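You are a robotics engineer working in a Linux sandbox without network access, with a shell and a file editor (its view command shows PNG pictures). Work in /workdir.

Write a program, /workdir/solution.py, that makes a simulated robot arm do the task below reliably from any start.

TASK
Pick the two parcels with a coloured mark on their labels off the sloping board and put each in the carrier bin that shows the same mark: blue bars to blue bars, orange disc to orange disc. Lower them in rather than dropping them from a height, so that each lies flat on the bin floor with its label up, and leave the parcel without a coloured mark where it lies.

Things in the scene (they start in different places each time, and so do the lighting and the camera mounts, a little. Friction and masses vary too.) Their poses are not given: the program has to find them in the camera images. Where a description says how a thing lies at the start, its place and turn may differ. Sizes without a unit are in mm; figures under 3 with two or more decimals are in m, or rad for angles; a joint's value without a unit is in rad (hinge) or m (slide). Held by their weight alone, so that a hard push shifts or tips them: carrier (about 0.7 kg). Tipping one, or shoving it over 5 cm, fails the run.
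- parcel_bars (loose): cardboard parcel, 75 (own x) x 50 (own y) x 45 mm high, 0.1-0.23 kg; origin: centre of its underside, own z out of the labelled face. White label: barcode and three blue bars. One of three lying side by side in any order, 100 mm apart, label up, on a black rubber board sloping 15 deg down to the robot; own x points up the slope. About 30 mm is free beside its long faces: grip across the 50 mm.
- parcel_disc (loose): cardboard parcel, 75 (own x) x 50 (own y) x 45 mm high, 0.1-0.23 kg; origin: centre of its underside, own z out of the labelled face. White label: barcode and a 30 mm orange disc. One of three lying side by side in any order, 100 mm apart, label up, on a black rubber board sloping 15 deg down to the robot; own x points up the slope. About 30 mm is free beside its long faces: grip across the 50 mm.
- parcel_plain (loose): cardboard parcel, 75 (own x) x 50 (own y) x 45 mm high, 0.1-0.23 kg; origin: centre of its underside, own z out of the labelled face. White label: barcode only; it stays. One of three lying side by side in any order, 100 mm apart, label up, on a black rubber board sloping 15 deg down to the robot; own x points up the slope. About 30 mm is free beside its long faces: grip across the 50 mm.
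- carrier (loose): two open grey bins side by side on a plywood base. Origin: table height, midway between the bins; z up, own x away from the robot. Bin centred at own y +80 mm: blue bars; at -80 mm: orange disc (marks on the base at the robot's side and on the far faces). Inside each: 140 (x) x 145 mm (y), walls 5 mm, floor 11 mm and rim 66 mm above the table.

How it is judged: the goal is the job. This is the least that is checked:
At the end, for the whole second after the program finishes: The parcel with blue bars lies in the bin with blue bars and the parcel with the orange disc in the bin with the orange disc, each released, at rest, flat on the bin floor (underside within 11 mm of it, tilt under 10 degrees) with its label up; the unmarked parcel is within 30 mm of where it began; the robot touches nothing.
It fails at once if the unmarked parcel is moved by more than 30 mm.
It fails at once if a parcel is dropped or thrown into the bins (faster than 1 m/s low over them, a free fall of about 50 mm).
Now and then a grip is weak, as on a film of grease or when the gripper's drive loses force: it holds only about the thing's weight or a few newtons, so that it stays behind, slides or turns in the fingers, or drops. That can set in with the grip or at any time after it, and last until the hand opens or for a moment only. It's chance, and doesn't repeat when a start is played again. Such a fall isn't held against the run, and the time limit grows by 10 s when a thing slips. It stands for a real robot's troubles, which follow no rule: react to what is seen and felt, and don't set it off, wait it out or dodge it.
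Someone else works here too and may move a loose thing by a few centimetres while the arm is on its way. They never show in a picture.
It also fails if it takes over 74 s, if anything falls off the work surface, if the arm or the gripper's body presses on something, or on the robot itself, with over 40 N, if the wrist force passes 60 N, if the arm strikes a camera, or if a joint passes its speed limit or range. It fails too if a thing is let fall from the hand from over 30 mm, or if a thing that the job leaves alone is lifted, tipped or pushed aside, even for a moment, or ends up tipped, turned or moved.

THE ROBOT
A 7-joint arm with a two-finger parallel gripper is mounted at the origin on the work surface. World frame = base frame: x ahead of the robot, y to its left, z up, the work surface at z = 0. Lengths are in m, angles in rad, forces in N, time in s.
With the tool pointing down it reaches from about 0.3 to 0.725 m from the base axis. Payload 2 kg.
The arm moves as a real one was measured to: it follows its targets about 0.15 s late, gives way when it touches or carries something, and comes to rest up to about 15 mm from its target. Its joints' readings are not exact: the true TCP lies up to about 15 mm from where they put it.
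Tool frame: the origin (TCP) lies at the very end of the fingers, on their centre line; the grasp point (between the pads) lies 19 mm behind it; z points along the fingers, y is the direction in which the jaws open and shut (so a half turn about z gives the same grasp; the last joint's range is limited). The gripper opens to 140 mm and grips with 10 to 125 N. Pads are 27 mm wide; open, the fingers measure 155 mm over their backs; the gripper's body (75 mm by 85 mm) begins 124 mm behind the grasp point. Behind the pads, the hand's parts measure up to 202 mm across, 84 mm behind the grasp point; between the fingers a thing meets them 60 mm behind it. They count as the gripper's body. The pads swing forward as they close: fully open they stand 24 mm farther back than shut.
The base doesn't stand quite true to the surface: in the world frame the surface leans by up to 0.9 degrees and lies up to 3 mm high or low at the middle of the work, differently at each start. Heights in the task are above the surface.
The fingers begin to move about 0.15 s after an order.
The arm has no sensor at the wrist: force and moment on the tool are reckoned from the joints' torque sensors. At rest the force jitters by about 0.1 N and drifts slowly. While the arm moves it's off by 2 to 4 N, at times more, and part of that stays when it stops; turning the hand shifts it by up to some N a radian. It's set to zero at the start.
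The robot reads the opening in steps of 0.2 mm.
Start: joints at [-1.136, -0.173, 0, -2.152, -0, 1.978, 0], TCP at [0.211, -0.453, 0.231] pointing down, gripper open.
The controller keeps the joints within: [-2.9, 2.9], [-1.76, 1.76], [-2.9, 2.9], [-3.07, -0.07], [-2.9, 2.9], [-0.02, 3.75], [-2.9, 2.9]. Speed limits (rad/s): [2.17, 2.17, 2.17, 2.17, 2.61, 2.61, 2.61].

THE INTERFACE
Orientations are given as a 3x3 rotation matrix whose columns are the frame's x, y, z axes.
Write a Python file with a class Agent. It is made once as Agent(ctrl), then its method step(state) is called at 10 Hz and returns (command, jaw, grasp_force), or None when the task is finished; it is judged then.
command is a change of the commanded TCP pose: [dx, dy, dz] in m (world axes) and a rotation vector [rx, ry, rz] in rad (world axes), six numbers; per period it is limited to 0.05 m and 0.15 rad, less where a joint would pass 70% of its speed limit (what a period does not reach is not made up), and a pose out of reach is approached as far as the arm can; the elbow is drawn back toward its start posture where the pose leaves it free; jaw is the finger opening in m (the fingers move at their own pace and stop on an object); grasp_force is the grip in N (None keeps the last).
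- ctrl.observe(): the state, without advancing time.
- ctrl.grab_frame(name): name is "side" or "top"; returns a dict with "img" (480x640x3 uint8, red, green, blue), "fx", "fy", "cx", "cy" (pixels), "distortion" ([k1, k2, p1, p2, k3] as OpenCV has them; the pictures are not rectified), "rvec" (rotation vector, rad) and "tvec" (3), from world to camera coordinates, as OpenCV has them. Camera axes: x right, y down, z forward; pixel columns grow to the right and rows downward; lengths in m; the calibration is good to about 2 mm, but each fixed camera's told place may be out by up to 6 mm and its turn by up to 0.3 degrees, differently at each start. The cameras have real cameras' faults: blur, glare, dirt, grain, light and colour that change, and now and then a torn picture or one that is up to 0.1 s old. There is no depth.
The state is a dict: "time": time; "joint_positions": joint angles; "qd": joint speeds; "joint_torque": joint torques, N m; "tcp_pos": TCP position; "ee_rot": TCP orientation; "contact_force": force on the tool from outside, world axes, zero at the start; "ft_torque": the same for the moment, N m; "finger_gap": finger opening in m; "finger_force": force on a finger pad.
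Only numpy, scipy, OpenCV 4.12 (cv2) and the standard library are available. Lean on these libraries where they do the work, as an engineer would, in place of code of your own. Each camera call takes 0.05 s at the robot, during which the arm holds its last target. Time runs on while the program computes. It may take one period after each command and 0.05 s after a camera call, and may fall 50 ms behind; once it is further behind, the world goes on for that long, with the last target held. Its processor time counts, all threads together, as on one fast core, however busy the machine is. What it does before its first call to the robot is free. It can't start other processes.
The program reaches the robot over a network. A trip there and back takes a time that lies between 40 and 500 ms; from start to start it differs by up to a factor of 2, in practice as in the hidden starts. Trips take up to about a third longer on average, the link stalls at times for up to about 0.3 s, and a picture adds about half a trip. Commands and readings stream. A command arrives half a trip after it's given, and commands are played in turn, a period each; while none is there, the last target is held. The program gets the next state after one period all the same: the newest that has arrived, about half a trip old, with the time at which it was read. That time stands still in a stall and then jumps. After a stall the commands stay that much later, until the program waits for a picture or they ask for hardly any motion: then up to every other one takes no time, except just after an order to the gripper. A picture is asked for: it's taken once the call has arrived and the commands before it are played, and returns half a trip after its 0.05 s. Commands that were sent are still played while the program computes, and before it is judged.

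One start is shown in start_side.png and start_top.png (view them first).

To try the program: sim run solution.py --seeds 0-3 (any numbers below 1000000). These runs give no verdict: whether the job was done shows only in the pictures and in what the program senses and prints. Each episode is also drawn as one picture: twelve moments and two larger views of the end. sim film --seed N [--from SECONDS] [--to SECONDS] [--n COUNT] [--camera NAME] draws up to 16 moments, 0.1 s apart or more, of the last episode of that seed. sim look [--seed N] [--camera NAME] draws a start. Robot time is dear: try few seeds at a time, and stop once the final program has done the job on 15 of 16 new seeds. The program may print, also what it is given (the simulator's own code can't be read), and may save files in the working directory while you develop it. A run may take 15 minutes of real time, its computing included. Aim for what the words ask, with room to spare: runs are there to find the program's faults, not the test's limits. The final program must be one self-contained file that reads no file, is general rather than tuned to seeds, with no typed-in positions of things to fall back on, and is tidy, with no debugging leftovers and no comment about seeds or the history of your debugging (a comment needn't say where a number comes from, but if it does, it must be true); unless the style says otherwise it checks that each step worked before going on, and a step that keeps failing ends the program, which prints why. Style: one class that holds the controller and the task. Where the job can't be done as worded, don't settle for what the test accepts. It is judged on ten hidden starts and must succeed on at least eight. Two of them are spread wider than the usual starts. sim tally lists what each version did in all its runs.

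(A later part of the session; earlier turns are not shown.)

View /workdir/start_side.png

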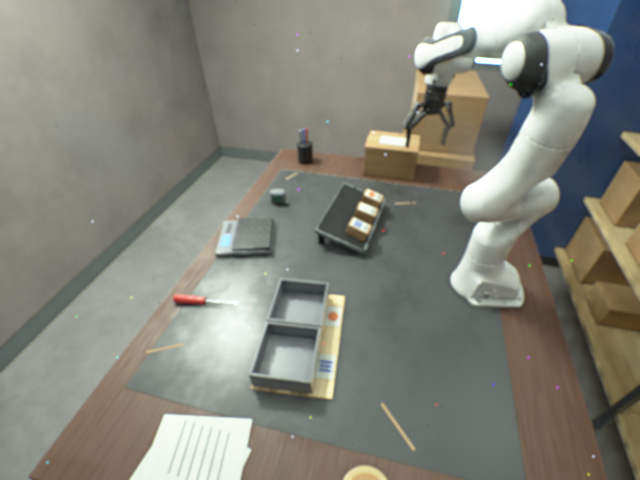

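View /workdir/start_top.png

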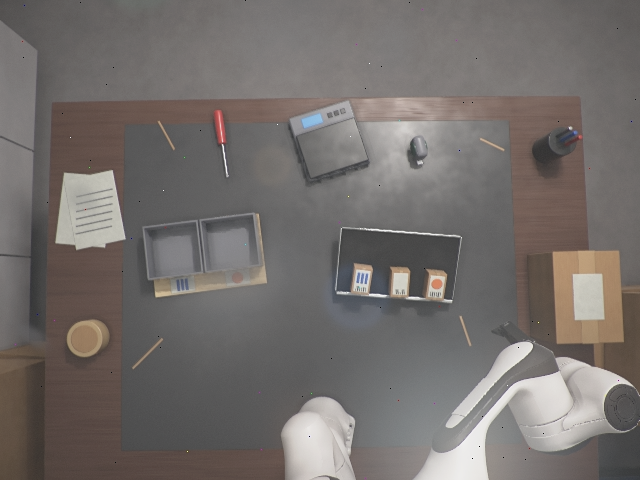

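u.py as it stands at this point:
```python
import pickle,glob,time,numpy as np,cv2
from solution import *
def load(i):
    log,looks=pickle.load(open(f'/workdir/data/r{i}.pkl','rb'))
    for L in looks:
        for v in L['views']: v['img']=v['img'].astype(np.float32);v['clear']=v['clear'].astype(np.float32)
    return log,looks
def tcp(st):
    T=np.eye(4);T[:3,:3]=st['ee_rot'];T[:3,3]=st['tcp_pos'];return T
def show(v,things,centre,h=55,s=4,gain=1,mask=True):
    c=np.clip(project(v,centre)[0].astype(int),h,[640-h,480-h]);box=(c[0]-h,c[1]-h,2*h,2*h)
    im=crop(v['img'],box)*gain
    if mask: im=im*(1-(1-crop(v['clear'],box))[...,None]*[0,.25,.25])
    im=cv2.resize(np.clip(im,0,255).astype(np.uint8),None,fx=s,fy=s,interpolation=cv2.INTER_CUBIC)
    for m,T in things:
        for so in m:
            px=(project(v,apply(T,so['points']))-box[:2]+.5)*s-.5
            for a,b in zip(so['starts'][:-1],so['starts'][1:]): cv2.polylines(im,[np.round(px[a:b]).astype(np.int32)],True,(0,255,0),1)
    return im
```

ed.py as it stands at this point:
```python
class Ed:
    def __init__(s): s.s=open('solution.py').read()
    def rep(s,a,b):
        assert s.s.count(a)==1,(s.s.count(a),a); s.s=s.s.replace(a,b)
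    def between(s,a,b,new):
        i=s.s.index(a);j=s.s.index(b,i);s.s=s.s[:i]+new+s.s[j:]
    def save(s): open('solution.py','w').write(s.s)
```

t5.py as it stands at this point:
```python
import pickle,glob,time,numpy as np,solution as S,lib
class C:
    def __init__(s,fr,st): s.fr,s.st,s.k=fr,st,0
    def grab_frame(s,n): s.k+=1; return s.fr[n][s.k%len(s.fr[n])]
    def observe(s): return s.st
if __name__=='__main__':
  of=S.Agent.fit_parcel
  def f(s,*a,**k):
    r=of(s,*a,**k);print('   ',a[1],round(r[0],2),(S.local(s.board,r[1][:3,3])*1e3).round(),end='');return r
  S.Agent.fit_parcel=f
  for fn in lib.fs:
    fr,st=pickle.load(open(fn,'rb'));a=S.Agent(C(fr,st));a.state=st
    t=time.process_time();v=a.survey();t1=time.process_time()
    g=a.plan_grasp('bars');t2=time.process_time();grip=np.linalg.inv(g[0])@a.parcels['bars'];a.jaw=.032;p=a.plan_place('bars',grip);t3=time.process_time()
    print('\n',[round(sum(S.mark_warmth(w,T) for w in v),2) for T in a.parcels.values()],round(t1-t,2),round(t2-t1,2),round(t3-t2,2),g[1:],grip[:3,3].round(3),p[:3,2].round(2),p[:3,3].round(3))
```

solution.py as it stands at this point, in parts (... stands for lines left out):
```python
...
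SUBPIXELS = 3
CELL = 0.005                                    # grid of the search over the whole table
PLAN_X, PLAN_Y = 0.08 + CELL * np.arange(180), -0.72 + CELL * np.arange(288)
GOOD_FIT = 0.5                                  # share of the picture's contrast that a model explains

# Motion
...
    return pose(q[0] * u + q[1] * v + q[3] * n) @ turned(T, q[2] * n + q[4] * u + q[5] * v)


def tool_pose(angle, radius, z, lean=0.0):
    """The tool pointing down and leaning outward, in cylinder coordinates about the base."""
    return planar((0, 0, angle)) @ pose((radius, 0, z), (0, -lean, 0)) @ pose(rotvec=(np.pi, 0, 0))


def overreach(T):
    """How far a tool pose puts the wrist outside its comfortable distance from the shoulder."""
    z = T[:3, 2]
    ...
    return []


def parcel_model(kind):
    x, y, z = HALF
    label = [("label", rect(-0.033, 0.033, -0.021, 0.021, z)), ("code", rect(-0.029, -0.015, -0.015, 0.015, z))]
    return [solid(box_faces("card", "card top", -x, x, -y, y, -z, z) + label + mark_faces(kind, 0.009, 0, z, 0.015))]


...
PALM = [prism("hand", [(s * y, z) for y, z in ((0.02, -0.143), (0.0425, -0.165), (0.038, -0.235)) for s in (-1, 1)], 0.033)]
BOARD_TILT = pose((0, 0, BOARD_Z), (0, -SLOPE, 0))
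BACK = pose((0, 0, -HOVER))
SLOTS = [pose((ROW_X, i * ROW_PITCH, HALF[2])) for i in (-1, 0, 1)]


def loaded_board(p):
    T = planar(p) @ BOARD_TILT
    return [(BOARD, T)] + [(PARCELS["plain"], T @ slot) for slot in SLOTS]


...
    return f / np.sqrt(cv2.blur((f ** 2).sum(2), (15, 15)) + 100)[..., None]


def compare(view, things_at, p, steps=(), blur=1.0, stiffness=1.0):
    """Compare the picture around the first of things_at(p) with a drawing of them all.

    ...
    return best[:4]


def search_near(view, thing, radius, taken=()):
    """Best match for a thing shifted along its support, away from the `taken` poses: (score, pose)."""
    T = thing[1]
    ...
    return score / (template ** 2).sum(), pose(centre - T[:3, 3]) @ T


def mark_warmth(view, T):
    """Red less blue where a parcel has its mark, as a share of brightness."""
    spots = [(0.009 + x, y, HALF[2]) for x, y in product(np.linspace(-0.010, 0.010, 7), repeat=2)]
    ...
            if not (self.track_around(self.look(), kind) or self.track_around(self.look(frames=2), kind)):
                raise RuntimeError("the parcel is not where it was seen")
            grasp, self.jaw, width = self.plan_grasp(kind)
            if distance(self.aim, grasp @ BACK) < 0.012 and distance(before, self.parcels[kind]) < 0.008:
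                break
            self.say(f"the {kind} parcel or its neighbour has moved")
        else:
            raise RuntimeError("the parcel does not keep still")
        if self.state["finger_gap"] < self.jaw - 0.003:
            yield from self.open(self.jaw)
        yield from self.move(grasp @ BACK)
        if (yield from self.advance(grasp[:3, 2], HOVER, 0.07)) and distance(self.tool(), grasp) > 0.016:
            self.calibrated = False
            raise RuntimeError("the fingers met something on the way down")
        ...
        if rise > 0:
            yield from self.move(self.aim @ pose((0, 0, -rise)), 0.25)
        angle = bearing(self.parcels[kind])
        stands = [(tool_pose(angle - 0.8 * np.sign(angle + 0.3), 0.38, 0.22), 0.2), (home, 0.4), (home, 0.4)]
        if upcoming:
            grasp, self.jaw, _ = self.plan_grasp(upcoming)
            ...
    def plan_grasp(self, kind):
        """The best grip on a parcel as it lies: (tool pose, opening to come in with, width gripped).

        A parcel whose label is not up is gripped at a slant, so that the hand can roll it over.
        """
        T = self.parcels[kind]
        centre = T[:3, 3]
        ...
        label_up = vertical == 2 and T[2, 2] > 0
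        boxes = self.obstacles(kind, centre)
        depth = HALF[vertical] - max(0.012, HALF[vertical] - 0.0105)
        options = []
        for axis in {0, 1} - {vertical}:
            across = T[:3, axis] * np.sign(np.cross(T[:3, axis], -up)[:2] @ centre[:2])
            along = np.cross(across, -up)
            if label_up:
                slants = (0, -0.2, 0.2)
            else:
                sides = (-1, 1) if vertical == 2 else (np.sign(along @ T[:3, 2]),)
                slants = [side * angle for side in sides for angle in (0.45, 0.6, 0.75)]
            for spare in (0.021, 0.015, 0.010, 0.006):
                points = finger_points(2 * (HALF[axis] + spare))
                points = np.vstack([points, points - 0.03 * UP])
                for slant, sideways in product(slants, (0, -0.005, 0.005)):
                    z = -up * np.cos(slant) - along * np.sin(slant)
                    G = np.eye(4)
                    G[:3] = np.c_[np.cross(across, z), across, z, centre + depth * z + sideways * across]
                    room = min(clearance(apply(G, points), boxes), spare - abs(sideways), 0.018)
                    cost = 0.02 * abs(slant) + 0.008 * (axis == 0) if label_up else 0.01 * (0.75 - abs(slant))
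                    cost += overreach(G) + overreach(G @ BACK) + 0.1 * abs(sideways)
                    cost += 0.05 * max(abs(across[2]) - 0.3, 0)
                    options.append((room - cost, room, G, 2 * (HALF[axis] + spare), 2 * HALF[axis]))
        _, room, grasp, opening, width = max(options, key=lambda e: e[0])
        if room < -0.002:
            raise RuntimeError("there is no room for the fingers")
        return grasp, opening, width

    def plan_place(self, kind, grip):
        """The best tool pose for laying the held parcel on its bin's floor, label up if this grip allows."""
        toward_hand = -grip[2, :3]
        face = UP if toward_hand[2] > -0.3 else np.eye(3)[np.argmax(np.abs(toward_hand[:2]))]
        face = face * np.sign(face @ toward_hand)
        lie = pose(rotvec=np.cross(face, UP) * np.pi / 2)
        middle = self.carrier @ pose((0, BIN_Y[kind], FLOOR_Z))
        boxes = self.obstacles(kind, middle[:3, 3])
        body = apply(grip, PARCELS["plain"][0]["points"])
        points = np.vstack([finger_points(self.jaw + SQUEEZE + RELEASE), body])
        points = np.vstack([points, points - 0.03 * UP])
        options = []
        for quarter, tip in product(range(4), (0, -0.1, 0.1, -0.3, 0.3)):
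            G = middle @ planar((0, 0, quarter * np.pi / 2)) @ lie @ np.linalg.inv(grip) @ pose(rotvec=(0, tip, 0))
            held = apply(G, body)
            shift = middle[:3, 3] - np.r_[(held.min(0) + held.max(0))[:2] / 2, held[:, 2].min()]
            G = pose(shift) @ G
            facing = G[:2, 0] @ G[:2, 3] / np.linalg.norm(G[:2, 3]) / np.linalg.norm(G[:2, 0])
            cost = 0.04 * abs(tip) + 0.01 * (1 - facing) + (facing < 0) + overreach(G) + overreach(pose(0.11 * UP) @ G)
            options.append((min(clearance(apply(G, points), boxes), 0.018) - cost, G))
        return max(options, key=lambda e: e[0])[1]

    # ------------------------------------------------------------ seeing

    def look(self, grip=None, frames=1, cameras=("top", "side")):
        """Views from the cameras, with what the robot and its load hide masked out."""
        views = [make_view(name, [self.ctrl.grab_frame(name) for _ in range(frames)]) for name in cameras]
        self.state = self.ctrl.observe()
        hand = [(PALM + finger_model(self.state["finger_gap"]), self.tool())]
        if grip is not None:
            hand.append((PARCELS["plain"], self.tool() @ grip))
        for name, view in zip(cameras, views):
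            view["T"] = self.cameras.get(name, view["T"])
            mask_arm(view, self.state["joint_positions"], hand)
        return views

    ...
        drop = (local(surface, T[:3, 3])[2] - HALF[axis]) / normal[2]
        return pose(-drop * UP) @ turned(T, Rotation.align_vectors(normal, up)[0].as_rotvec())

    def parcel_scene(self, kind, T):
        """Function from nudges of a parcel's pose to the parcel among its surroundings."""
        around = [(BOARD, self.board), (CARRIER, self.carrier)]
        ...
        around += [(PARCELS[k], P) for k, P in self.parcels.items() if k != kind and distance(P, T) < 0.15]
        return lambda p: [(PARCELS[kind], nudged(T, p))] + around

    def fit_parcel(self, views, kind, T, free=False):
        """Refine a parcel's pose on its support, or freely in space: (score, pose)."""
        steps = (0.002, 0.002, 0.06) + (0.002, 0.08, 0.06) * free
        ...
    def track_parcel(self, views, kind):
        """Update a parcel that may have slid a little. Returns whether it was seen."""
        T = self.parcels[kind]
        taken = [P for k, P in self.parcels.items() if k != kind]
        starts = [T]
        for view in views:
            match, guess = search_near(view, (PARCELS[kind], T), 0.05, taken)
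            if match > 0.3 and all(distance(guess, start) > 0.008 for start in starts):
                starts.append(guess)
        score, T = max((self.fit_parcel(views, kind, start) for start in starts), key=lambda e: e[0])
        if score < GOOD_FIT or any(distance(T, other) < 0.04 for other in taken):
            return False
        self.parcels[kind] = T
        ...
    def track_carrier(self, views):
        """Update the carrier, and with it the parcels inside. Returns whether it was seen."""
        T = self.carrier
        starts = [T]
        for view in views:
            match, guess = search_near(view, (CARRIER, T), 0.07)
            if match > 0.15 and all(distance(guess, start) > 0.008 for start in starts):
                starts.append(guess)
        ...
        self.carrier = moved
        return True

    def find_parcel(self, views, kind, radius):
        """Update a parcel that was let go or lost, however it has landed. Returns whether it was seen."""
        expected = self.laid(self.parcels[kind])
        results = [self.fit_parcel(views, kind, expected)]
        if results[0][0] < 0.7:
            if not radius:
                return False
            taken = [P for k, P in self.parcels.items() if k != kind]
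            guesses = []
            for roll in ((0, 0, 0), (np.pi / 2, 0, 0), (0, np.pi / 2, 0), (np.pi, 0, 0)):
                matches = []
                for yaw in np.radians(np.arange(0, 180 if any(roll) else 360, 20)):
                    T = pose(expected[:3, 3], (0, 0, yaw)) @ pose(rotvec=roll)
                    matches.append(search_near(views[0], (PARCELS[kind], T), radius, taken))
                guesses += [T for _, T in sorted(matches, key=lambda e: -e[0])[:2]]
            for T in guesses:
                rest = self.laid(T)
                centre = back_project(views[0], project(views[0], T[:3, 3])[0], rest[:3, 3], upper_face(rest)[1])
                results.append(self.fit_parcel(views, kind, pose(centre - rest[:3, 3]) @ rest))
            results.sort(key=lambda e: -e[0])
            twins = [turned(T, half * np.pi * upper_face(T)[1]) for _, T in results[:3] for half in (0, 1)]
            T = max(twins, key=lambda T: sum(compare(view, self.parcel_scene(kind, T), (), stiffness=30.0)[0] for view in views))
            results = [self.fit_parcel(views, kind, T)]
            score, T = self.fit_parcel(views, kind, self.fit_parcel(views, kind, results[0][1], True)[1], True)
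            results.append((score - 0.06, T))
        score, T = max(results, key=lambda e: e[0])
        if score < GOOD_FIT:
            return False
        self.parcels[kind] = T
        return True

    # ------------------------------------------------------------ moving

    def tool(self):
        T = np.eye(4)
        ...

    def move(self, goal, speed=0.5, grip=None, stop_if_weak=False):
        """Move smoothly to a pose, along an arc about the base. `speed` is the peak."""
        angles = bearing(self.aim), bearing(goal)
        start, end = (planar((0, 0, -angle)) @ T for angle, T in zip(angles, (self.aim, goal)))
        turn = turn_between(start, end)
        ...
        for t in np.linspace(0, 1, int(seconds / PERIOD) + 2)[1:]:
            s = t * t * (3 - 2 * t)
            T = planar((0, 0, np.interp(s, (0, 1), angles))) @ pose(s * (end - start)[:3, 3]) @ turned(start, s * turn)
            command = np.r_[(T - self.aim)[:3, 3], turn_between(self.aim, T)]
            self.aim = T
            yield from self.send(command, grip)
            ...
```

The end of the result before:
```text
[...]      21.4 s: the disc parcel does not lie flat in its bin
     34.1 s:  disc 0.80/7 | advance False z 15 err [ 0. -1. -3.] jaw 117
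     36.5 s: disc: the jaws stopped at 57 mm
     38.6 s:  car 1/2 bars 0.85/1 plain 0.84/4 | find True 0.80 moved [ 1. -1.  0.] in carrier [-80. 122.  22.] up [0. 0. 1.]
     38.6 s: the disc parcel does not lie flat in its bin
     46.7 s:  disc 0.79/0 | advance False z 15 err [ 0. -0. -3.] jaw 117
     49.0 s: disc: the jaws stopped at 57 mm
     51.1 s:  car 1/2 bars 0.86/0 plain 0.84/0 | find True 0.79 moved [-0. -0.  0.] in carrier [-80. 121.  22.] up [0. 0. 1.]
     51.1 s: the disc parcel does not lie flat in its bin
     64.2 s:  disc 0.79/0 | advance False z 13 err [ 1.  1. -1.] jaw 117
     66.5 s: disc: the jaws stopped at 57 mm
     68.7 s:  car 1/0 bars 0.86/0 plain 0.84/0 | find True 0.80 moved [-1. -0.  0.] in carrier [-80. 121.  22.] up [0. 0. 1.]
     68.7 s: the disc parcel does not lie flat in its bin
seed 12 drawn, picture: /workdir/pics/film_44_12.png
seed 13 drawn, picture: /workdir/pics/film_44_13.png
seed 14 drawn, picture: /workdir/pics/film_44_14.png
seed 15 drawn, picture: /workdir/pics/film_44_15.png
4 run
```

```bash
cd /workdir; cat > t12.py <<'E'
from u import *
import sys
rows=[]
for a in sys.argv[1:]:
    i,t=a.split(':');log,looks=load(i)
    k=max(k for k,L in enumerate(looks) if L['state']['time']<=float(t)+.1);L=looks[k];N=looks[min(k+1,len(looks)-1)];print(k)
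    kind=max(BIN_Y,key=lambda q:distance(L['parcels'][q],N['parcels'][q]));T=N['parcels'][kind]
    rows.append(np.hstack([show(v,th,T[:3,3],h=55,s=4) for v in L['views'] for th in([(PARCELS[kind],T)],[])]))
cv2.imwrite('pics/z.png',np.vstack(rows)[...,::-1])
E
python3 t12.py 955719:16 955719:38.9 069955:21.4
```

View /workdir/pics/z.png

View /workdir/pics/film_44_15.png

```text
4
10
4
```

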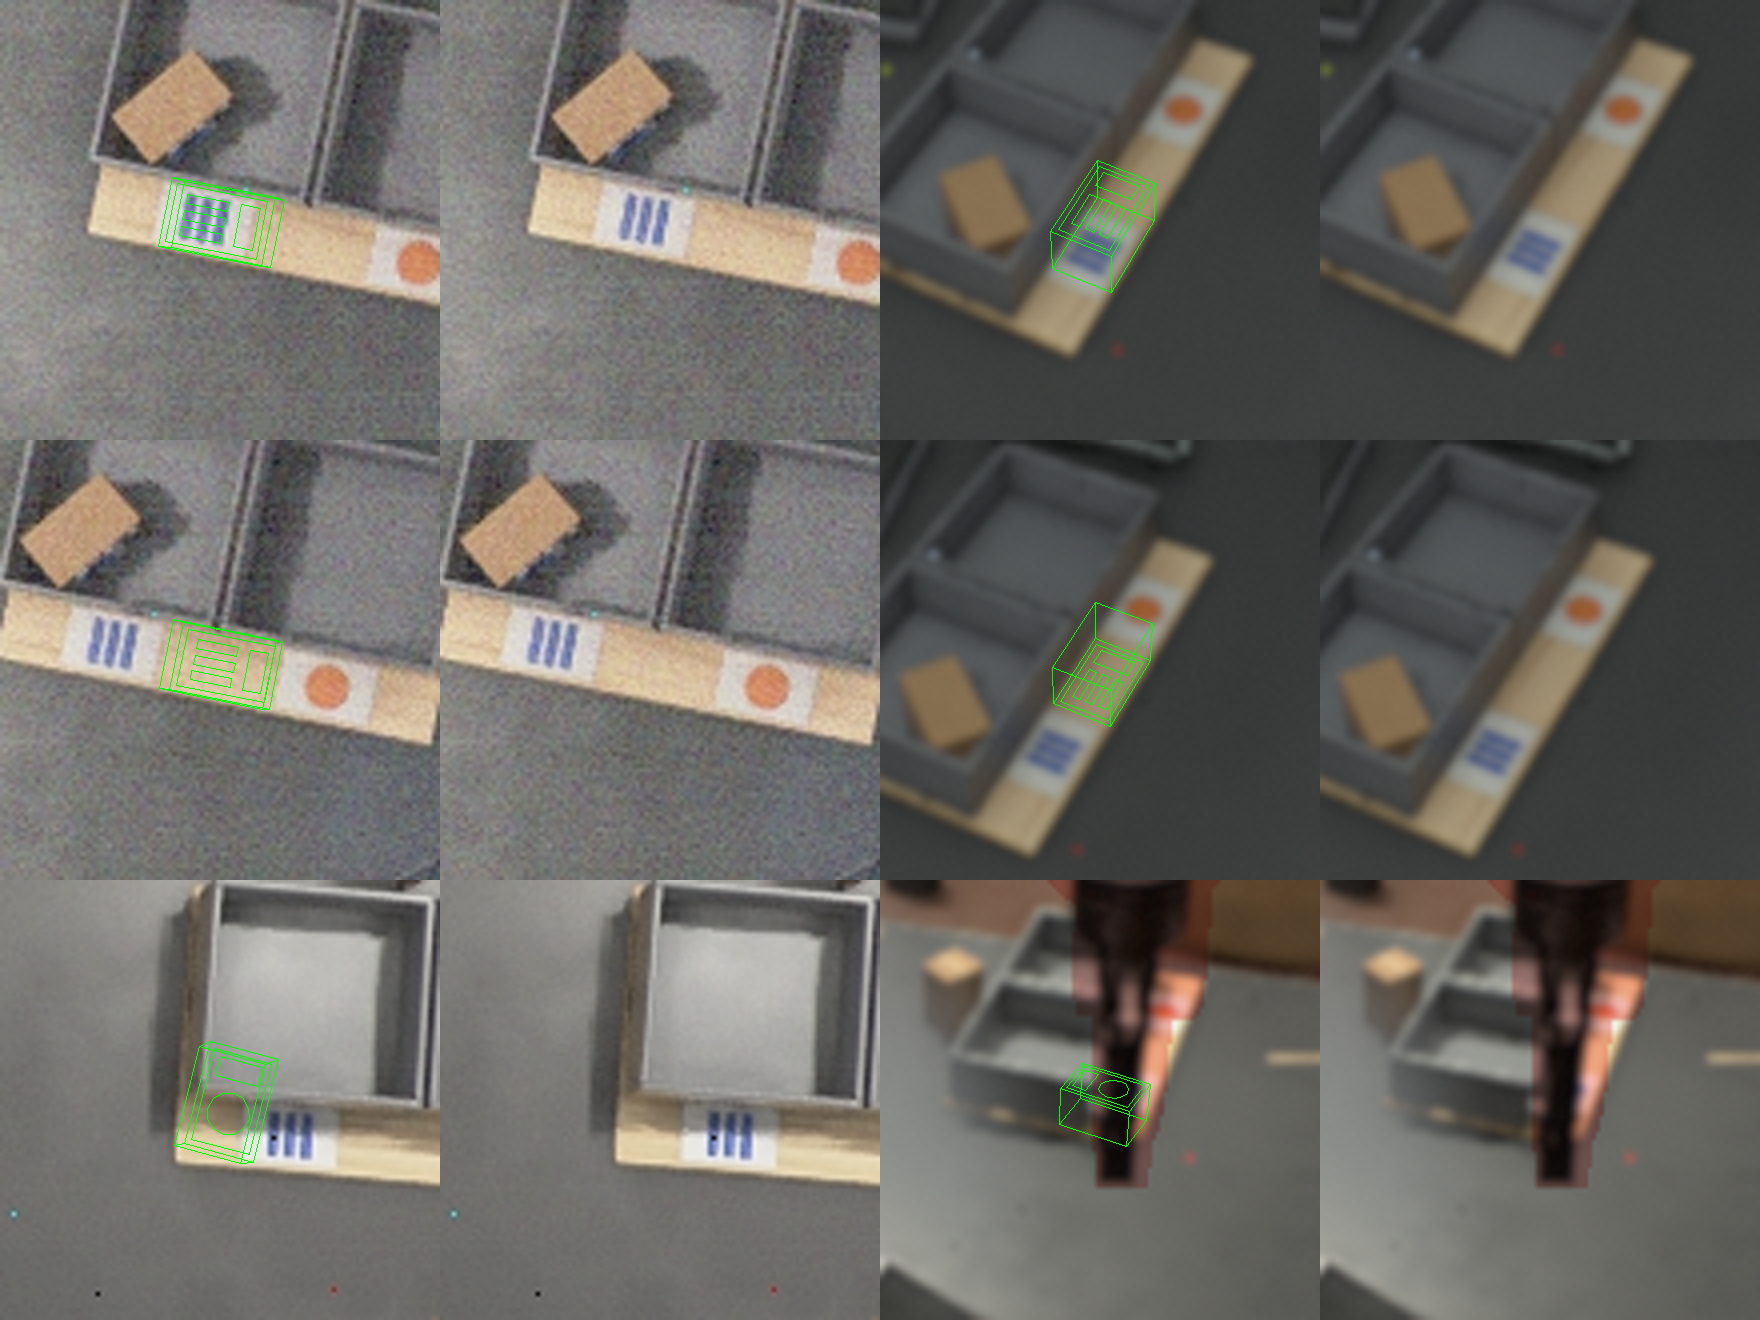

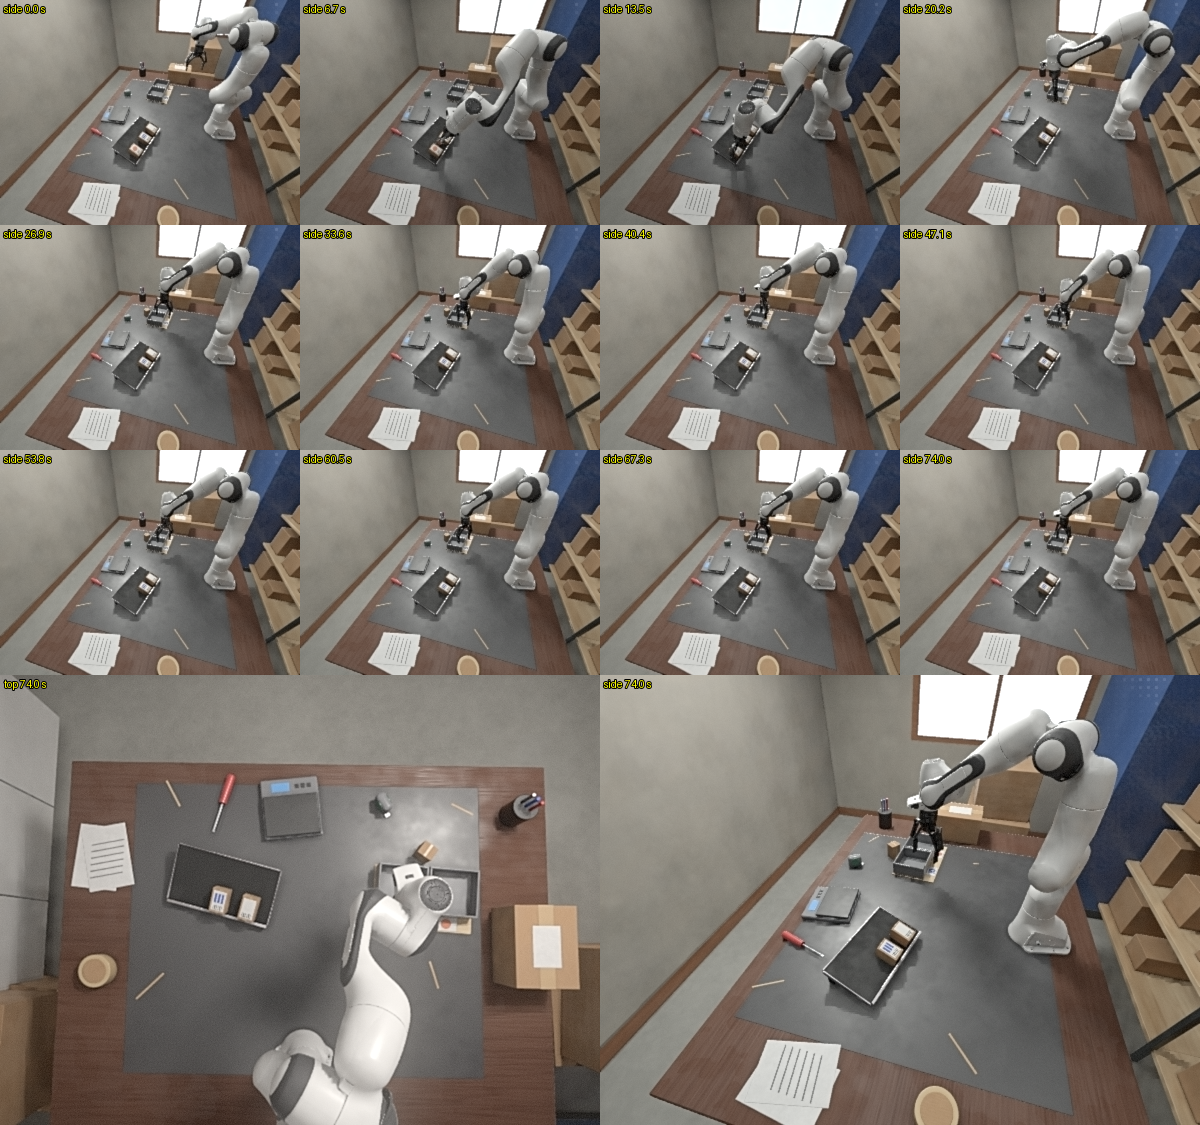

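```bash
cd /workdir; python3 - <<'E'
from ed import Ed
e=Ed()
# scoring against the surroundings alone
e.between("def compare(","def fit(",'''def explain(target, A, usual, stiffness):
    """Robust least-squares colours for the surfaces in A's columns, held toward the usual ones.

    Returns the colours, the residual and each pixel's weight.
    """
    weight = np.ones((len(A), 1), np.float32)
    for _ in range(3):
        drawn = A @ usual
        gain = max((weight * drawn * target).sum() / ((weight * drawn ** 2).sum() + 1e-6), 0.05)
        colours = np.linalg.solve(A.T @ (weight * A) + stiffness * np.eye(len(usual)),
                                  A.T @ (weight * target) + stiffness * gain * usual)
        residual = target - A @ colours
        size = (residual ** 2).sum(1, keepdims=True)
        scale = 4 * np.median(size) + 10
        weight = 1 / (1 + size / scale)
    return colours, residual, weight / scale


def compare(view, things_at, p, steps=(), blur=1.0, stiffness=1.0):
    """Compare the picture around the first of things_at(p) with a drawing of them all.

    If the view has a backdrop, the things are drawn over it. Returns a score (the share of contrast
    explained, of what the backdrop or the other things alone leave unexplained), the share of the
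    thing that is in sight, and the normal equations for a change of p in units of `steps`.
    """
    things = things_at(p)
    box = window(view, np.vstack(outlines(view, things[:1])), 9)
    img, clear = crop(view["img"], box), crop(view["clear"], box)
    whole = crop(silhouette(view, things[:1], 3), box)
    mask = whole & (clear > 0)
    sight = mask.sum() / (whole.sum() + 1)
    if sight < 0.2:
        return -1.0, 0.0, np.zeros((len(steps), len(steps))), np.zeros(len(steps))

    names = surface_names(things)
    usual, identity = usual_colours(names), np.eye(len(names), dtype=np.float32)

    def filtered(picture):
        return band_pass(picture, clear, blur)[mask]

    def shown(scene, palette):
        return cv2.GaussianBlur(draw(view, scene, names, box, palette), (0, 0), view["blur"])

    cover = shown(things, identity)
    if "backdrop" in view:
        behind = crop(view["backdrop"], box)
        behind = behind * np.median(((img + 5) / (behind + 5))[clear > 0], 0)
        without = filtered(img - behind)
    else:
        behind = np.zeros_like(img)
        without = explain(filtered(img), filtered(shown(things[1:], identity)), usual, stiffness)[1]
    colours, residual, weight = explain(filtered(img - cover[..., :1] * behind), filtered(cover), usual, stiffness)
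    score = 1 - (residual ** 2).sum() / ((without ** 2).sum() + 1e-6)

    palette = np.c_[colours, identity[0]].astype(np.float32)
    J = np.zeros((residual.size, len(steps)))
    for i, step in enumerate(np.diag(steps)):
        change = (shown(things_at(p + step), palette) - shown(things_at(p - step), palette)) / 2
        J[:, i] = filtered(change[..., :3] + change[..., 3:] * behind).ravel()
    weighted = J * np.repeat(weight, 3)[:, None]
    return score, sight, weighted.T @ J, weighted.T @ residual.ravel()


''')
e.rep('''    T = planar(p) @ BOARD_TILT
    return [(BOARD, T)] + [(PARCELS["plain"], T @ slot) for slot in SLOTS]''','''    return [(LOADED_BOARD, planar(p) @ BOARD_TILT)]''')
e.rep('''def parcel_model(kind):
    x, y, z = HALF''','''def parcel_model(kind, T=np.eye(4)):
    x, y, z = HALF''')
e.rep('''    return [solid(box_faces("card", "card top", -x, x, -y, y, -z, z) + label + mark_faces(kind, 0.009, 0, z, 0.015))]''',
'''    faces = box_faces("card", "card top", -x, x, -y, y, -z, z) + label + mark_faces(kind, 0.009, 0, z, 0.015)
    return [solid([(name, apply(T, polygon)) for name, polygon in faces])]''')
e.rep("for i in (-1, 0, 1)]\n","for i in (-1, 0, 1)]\nLOADED_BOARD = BOARD + [s for slot in SLOTS for s in parcel_model(\"plain\", slot)]\n")
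e.between("def search_near(","def mark_warmth",'''def sketch(view, things, box):
    """Features of the things as they would usually look."""
    names = surface_names(things)
    return features(cv2.GaussianBlur(draw(view, things, names, box, usual_colours(names)), (0, 0), view["blur"]))


def search_near(view, model, poses, radius, known=()):
    """Shift each pose along its support to where the model best matches what the `known` things don't explain.

    The poses share their origin. Returns (score, pose) for each, best first.
    """
    centre = poses[0][:3, 3]
    reach = radius * view["K"][0, 0] / apply(view["T"], centre)[2]
    boxes = [window(view, np.vstack(outlines(view, [(model, T)])), 5) for T in poses]
    area = window(view, np.array([corner for b in boxes for corner in (b[:2], np.add(b[:2], b[2:]))]), reach)
    clear = crop(view["clear"], area)
    novel = features(crop(view["img"], area), clear) - 0.8 * sketch(view, known, area) * clear[..., None]
    found = []
    for T, box in zip(poses, boxes):
        template = sketch(view, [(model, T)], box)
        _, score, _, corner = cv2.minMaxLoc(cv2.matchTemplate(novel, template, cv2.TM_CCORR))
        pixel = project(view, centre)[0] + area[:2] - box[:2] + corner
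        shift = back_project(view, pixel, centre, upper_face(T)[1]) - centre
        found.append((score / ((template ** 2).sum() + 1e-6), pose(shift) @ T))
    return sorted(found, key=lambda e: -e[0])


''')
e.between("    def parcel_scene","    def fit_parcel",'''    def surroundings(self, kind):
        return [(BOARD, self.board), (CARRIER, self.carrier)] + [(PARCELS[k], T) for k, T in self.parcels.items() if k != kind]

    def parcel_scene(self, kind, T):
        """Function from nudges of a parcel's pose to the parcel among the things near it."""
        near = [thing for thing in self.surroundings(kind) if distance(thing[1], T) < 0.26]
        return lambda p: [(PARCELS[kind], nudged(T, p))] + near

''')
e.rep('''        taken = [P for k, P in self.parcels.items() if k != kind]
        starts = [T]
        for view in views:
            match, guess = search_near(view, (PARCELS[kind], T), 0.05, taken)''','''        starts = [T]
        for view in views:
            (match, guess), = search_near(view, PARCELS[kind], [T], 0.05, self.surroundings(kind))''')
e.rep("any(distance(T, other) < 0.04 for other in taken)","any(distance(T, P) < 0.04 for k, P in self.parcels.items() if k != kind)")
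e.rep("match, guess = search_near(view, (CARRIER, T), 0.07)","(match, guess), = search_near(view, CARRIER, [T], 0.07)")
e.between("    def find_parcel","    # ------------------------------------------------------------ moving",'''    def find_parcel(self, views, kind, radius):
        """Update a parcel that was let go or lost, searching up to `radius`. Returns whether it was seen."""
        expected = self.laid(self.parcels[kind])
        score, T = self.fit_parcel(views, kind, expected)
        if score < SURE_FIT:
            if not radius:
                return False
            score, T = self.search_parcel(views, kind, expected, radius)
        if score < GOOD_FIT:
            return False
        self.parcels[kind] = T
        return True

    def search_parcel(self, views, kind, expected, radius):
        """Look for a parcel on any of its faces, or leaning on something: (score, pose)."""
        top, results = views[0], []
        for roll in ((0, 0, 0), (np.pi / 2, 0, 0), (0, np.pi / 2, 0), (np.pi, 0, 0)):
            yaws = np.radians(np.arange(0, 180 if any(roll) else 360, 20))
            poses = [pose(expected[:3, 3], (0, 0, yaw)) @ pose(rotvec=roll) for yaw in yaws]
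            for _, T in search_near(top, PARCELS[kind], poses, radius, self.surroundings(kind))[:2]:
                rest = self.laid(T)
                centre = back_project(top, project(top, T[:3, 3])[0], rest[:3, 3], upper_face(rest)[1])
                results.append(self.fit_parcel(views, kind, pose(centre - rest[:3, 3]) @ rest))
        results.sort(key=lambda e: -e[0])
        # The outline leaves open where the label is: only the colours tell.
        variants = [T @ pose(rotvec=np.pi * axis) for score, T in results[:3] if score > results[0][0] - 0.1
                    for axis in np.eye(4, 3)]
        T = max(variants, key=lambda T: sum(compare(v, self.parcel_scene(kind, T), (), stiffness=100.0)[0] for v in views))
        resting = self.fit_parcel(views, kind, T)
        leaning = self.fit_parcel(views, kind, self.fit_parcel(views, kind, T, free=True)[1], free=True)
        return leaning if leaning[0] > resting[0] + 0.08 else resting

''')
e.rep("GOOD_FIT = 0.5                                  # share of the picture's contrast that a model explains","GOOD_FIT, SURE_FIT = 0.45, 0.7                  # share of the picture's contrast that a model explains")
e.rep("stands = [(tool_pose(angle - 0.8 * np.sign(angle + 0.3), 0.38, 0.22), 0.2), (home, 0.4), (home, 0.4)]","stands = [(tool_pose(max(angle - 0.8, bearing(home)), 0.42, 0.22), 0.25), (home, 0.45), (home, 0.45)]")
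# planning
e.between("        options = []\n        for axis in {0, 1}","        _, room, grasp",'''        options = []
        for axis, flip in product({0, 1, 2} - {vertical}, (-1, 1)):
            across = flip * T[:3, axis]
            along = np.cross(across, -up)
            if along[:2] @ centre[:2] < -0.3 * np.linalg.norm(centre[:2]):
                continue
            if label_up or axis == 2:
                price = 0.008 * (axis == 0) + 0.022 * (axis == 2)
                slants = [(slant, price + 0.02 * abs(slant)) for slant in (0, -0.2, 0.2)]
            else:
                sides = (-1, 1) if vertical == 2 else (np.sign(along @ T[:3, 2]),)
                slants = [(side * slant, 0.01 * (0.75 - slant)) for side in sides for slant in (0.45, 0.6, 0.75)]
            for spare in (0.021, 0.015, 0.010, 0.006):
                points = finger_points(2 * (HALF[axis] + spare))
                points = np.vstack([points, points - 0.03 * UP])
                for (slant, price), sideways in product(slants, (0, -0.005, 0.005)):
                    z = -up * np.cos(slant) - along * np.sin(slant)
                    G = np.eye(4)
                    G[:3] = np.c_[np.cross(across, z), across, z, centre + depth * z + sideways * across]
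                    room = min(clearance(apply(G, points), boxes), spare - abs(sideways), 0.018)
                    cost = price + overreach(G) + overreach(G @ BACK) + 0.1 * abs(sideways) + (room < -0.002)
                    cost += 0.001 * np.linalg.norm(turn_between(self.aim, G))
                    options.append((room - cost, room, G, 2 * (HALF[axis] + spare), 2 * HALF[axis]))
''')
e.rep('''        A parcel whose label is not up is gripped at a slant, so that the hand can roll it over.
''','''        A parcel whose label is not up is gripped at a slant, so that the hand can roll it over. If it is
        too hemmed in for that, it is gripped straight, to be moved to the middle of its bin first.
''')
e.rep('''        face = UP if toward_hand[2] > -0.3 else np.eye(3)[np.argmax(np.abs(toward_hand[:2]))]
        face = face * np.sign(face @ toward_hand)
''','''        side = np.eye(3)[np.argmax(np.abs(toward_hand[:2]))]
        face = UP if toward_hand[2] > 0.25 else side * np.sign(side @ toward_hand)
''')
e.rep('''            if distance(self.aim, grasp @ BACK) < 0.012 and distance(before, self.parcels[kind]) < 0.008:
                break
            self.say(f"the {kind} parcel or its neighbour has moved")''','''            if distance(before, self.parcels[kind]) < 0.008:
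                break
            self.say(f"the {kind} parcel has moved")''')
e.rep('''        if self.state["finger_gap"] < self.jaw - 0.003:
            yield from self.open(self.jaw)
        yield from self.move(grasp @ BACK)
''','''        replanned = distance(self.aim, grasp @ BACK) > 0.012 or abs(self.state["finger_gap"] - self.jaw) > 0.003
        yield from self.move(grasp @ BACK)
        if replanned:
            yield from self.settle()
''')
e.between("        angles = bearing(self.aim), bearing(goal)","            command = np.r_",'''        start, end = arm_coordinates(self.aim), arm_coordinates(goal)
        swing, out, rise, turn = *(end - start)[:3], (end - start)[3:]
        length = np.linalg.norm([swing * (start[1] + end[1]) / 2, 1.5 * out, rise])  # reaching out is hard on the elbow
        spin = max(np.linalg.norm(turn), np.linalg.norm(turn + swing * UP))
        seconds = max(1.5 * length / speed, 1.2 * spin, 2 * np.sqrt(length))
        weak = 0
        for t in np.linspace(0, 1, int(seconds / PERIOD) + 2)[1:]:
            angle, radius, z, *rotvec = start + t * t * (3 - 2 * t) * (end - start)
            T = tool_pose(angle, radius, z, rotvec)
''')
e.between("def tool_pose(","def overreach",'''def tool_pose(angle, radius, z, rotvec=(0, 0, 0)):
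    """A tool pose from cylinder coordinates about the base and its turn away from pointing straight down."""
    return planar((0, 0, angle)) @ pose((radius, 0, z), rotvec) @ pose(rotvec=(np.pi, 0, 0))


def arm_coordinates(T):
    """Inverse of tool_pose. A straight line in these keeps the last joint away from its limits."""
    T, angle = planar((0, 0, -bearing(T))) @ T, bearing(T)
    return np.r_[angle, T[0, 3], T[2, 3], turn_between(tool_pose(0, 0, 0), T)]


''')
e.save()
E
cat > t13.py <<'E'
from u import *
import sys,solution as S
rows=[]
def agent(looks,k):
    L=looks[k];a=S.Agent(None);a.state=L['state'];a.board=L['board'];a.carrier=L['carrier'];a.parcels=dict(L['parcels']);a.aim=tcp(L['state']);return a,L['views']
if __name__=='__main__':
  for arg in sys.argv[1:]:
    i,k,kind=arg.split(':');log,looks=load(i);a,V=agent(looks,int(k))
    a.track_carrier(V);t=time.process_time();sc,T=a.search_parcel(V,kind,a.laid(a.parcels[kind]),.25);print(i,round(sc,2),T[:3,3].round(3),T[2,:3].round(2),'label',T[:3,2].round(2),round(time.process_time()-t,1), 'direct',round(a.fit_parcel(V,kind,a.laid(a.parcels[kind]))[0],2))
    a.parcels[kind]=T;th=[(PARCELS[kind],T)]
    try:
        t=time.process_time();G,op,w=a.plan_grasp(kind);a.jaw=w-SQUEEZE;grip=np.linalg.inv(G)@T;P=a.plan_place(kind,grip);print('   grasp z',G[:3,2].round(2),op,w,overreach(G),'place z',P[:3,2].round(2),'label',(P@grip)[:3,2].round(2),time.process_time()-t);th.append((finger_model(op)[:4],G))
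    except RuntimeError as e: print(e)
    rows.append(np.hstack([show(v,x,T[:3,3],h=45,s=4) for v in V for x in(th,[])]))
  cv2.imwrite('pics/z.png',np.vstack(rows)[...,::-1])
E
python3 t13.py 955719:4:bars 069955:4:disc 059861:4:bars 782927:4:disc; sed -i 's/a.state=st$/a.state=st;a.aim=a.tool()/; s/a.survey();/a.survey();v=a.look();/' t5.py; python3 t5.py | cut -c1-170
```

View /workdir/pics/z.png

```text
955719 0.79 [0.559 0.271 0.036] [ 0. -1. -0.] label [-0.77 -0.64 -0.  ] 17.8 direct 0.09
   grasp z [ 0.52  0.44 -0.73] 0.11699999999999999 0.075 0.0 place z [-0.1  -0.49 -0.87] label [-0.06 -0.29  0.96] 0.5271290790000016
069955 0.15 [ 0.495 -0.476  0.034] [0. 0. 1.] label [0. 0. 1.] 13.1 direct -0.12
   grasp z [-0. -0. -1.] 0.07 0.05 0.0 place z [-0. -0. -1.] label [0. 0. 1.] 0.3665853060000046
059861 0.89 [ 0.66  -0.027  0.022] [0. 0. 1.] label [0. 0. 1.] 3.3 direct 0.17
   grasp z [-0.  0. -1.] 0.092 0.05 0.0 place z [ 0.  0. -1.] label [0. 0. 1.] 0.1807206309999998
782927 0.84 [0.621 0.286 0.034] [0. 0. 1.] label [0. 0. 1.] 19.4 direct 0.05
   grasp z [-0.  0. -1.] 0.062 0.05 0.0 place z [ 0.  0. -1.] label [0. 0. 1.] 0.4484013440000041
    bars 0.84 [-43.   3.  22.]    plain 0.87 [-44. 103.  22.]    disc 0.84 [ -43. -102.   23.]
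 [np.float32(-0.15), np.float32(0.01), np.float32(0.48)] 3.94 0.12 0.04 (np.float64(0.092), np.float64(0.05)) [ 0.    0.   -0.01] [ 0.  0. -1.] [ 0.595 -0.183  0.023]
    bars 0.91 [-43. 103.  22.]    plain 0.92 [ -43. -102.   22.]    disc 0.93 [-42.  -2.  22.]
 [np.float32(-0.23), np.float32(0.02), np.float32(0.49)] 4.17 0.11 0.04 (np.float64(0.092), np.float64(0.05)) [ 0.    -0.    -0.011] [ 0. -0. -1.] [0.592 0.384 0.023]
    bars 0.9 [-44.  -1.  22.]    plain 0.88 [ -44. -101.   23.]    disc 0.91 [-44. 101.  22.]
 [np.float32(-0.28), np.float32(0.02), np.float32(0.64)] 3.71 0.12 0.04 (np.float64(0.092), np.float64(0.05)) [-0.    0.   -0.01] [ 0. -0. -1.] [ 0.66  -0.157  0.023]
    bars 0.91 [-43.   6.  23.]    plain 0.92 [-43. 104.  23.]    disc 0.91 [ -42. -104.   23.]
 [np.float32(-0.11), np.float32(0.12), np.float32(0.73)] 2.72 0.07 0.02 (np.float64(0.092), np.float64(0.05)) [ 0.    0.   -0.01] [ 0. -0. -1.] [ 0.491 -0.188  0.023]
    bars 0.94 [-45.  98.  23.]    plain 0.94 [-44.   3.  22.]    disc 0.95 [-44. -98.  22.]
 [np.float32(-0.15), np.float32(0.1), np.float32(0.71)] 4.2 0.1 0.02 (np.float64(0.092), np.float64(0.05)) [-0.     0.005 -0.01 ] [ 0. -0. -1.] [0.594 0.406 0.023]
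    bars 0.88 [-43. -99.  22.]    plain 0.91 [-43.   3.  22.]    disc 0.93 [-44.  99.  23.]
 [np.float32(-0.18), np.float32(0.0), np.float32(0.38)] 2.54 0.07 0.02 (np.float64(0.092), np.float64(0.05)) [ 0.     0.    -0.011] [ 0. -0. -1.] [0.528 0.305 0.023]
    bars 0.87 [-43.   4.  23.]    plain 0.89 [-43. -96.  23.]    disc 0.89 [-44.  95.  23.]
 [np.float32(-0.16), np.float32(0.07), np.float32(0.62)] 2.33 0.07 0.02 (np.float64(0.08), np.float64(0.05)) [ 0.     0.    -0.011] [ 0.  0. -1.] [ 0.584 -0.186  0.023]
    bars 0.85 [-43.   4.  22.]    plain 0.76 [-43. -99.  23.]    disc 0.83 [-43.  97.  23.]
 [np.float32(-0.16), np.float32(0.03), np.float32(0.51)] 2.33 0.12 0.02 (np.float64(0.092), np.float64(0.05)) [ 0.    -0.005 -0.011] [ 0.  0. -1.] [ 0.541 -0.198  0.023]
    bars 0.92 [-45.  97.  23.]    plain 0.89 [-45.   0.  23.]    disc 0.91 [-45. -98.  23.]
 [np.float32(-0.23), np.float32(0.01), np.float32(0.54)] 3.95 0.17 0.04 (np.float64(0.092), np.float64(0.05)) [ 0.    0.   -0.01] [ 0.  0. -1.] [0.632 0.386 0.023]
    bars 0.92 [-44.   6.  22.]    plain 0.92 [ -44. -102.   23.]    disc 0.92 [-43. 100.  23.]
 [np.float32(-0.16), np.float32(0.01), np.float32(0.42)] 4.8 0.12 0.04 (np.float64(0.092), np.float64(0.05)) [ 0.    -0.005 -0.01 ] [-0. -0. -1.] [0.596 0.337 0.023]
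    bars 0.93 [-43.   2.  22.]    plain 0.93 [-43. 102.  22.]    disc 0.88 [ -43. -105.   23.]
 [np.float32(-0.18), np.float32(0.04), np.float32(0.49)] 3.57 0.12 0.04 (np.float64(0.092), np.float64(0.05)) [ 0.     0.    -0.011] [ 0.  0. -1.] [ 0.455 -0.202  0.023]
    bars 0.84 [-44. -95.  22.]    bars 0.84 [-44. -95.  22.]    plain 0.87 [-43.  99.  23.]    disc 0.88 [-43.  -3.  23.]
 [np.float32(-0.09), np.float32(0.04), np.float32(0.34)] 4.62 0.16 0.04 (np.float64(0.092), np.float64(0.05)) [ 0.    -0.005 -0.011] [ 0. -0. -1.] [ 0.574 -0.189  0.023]
```

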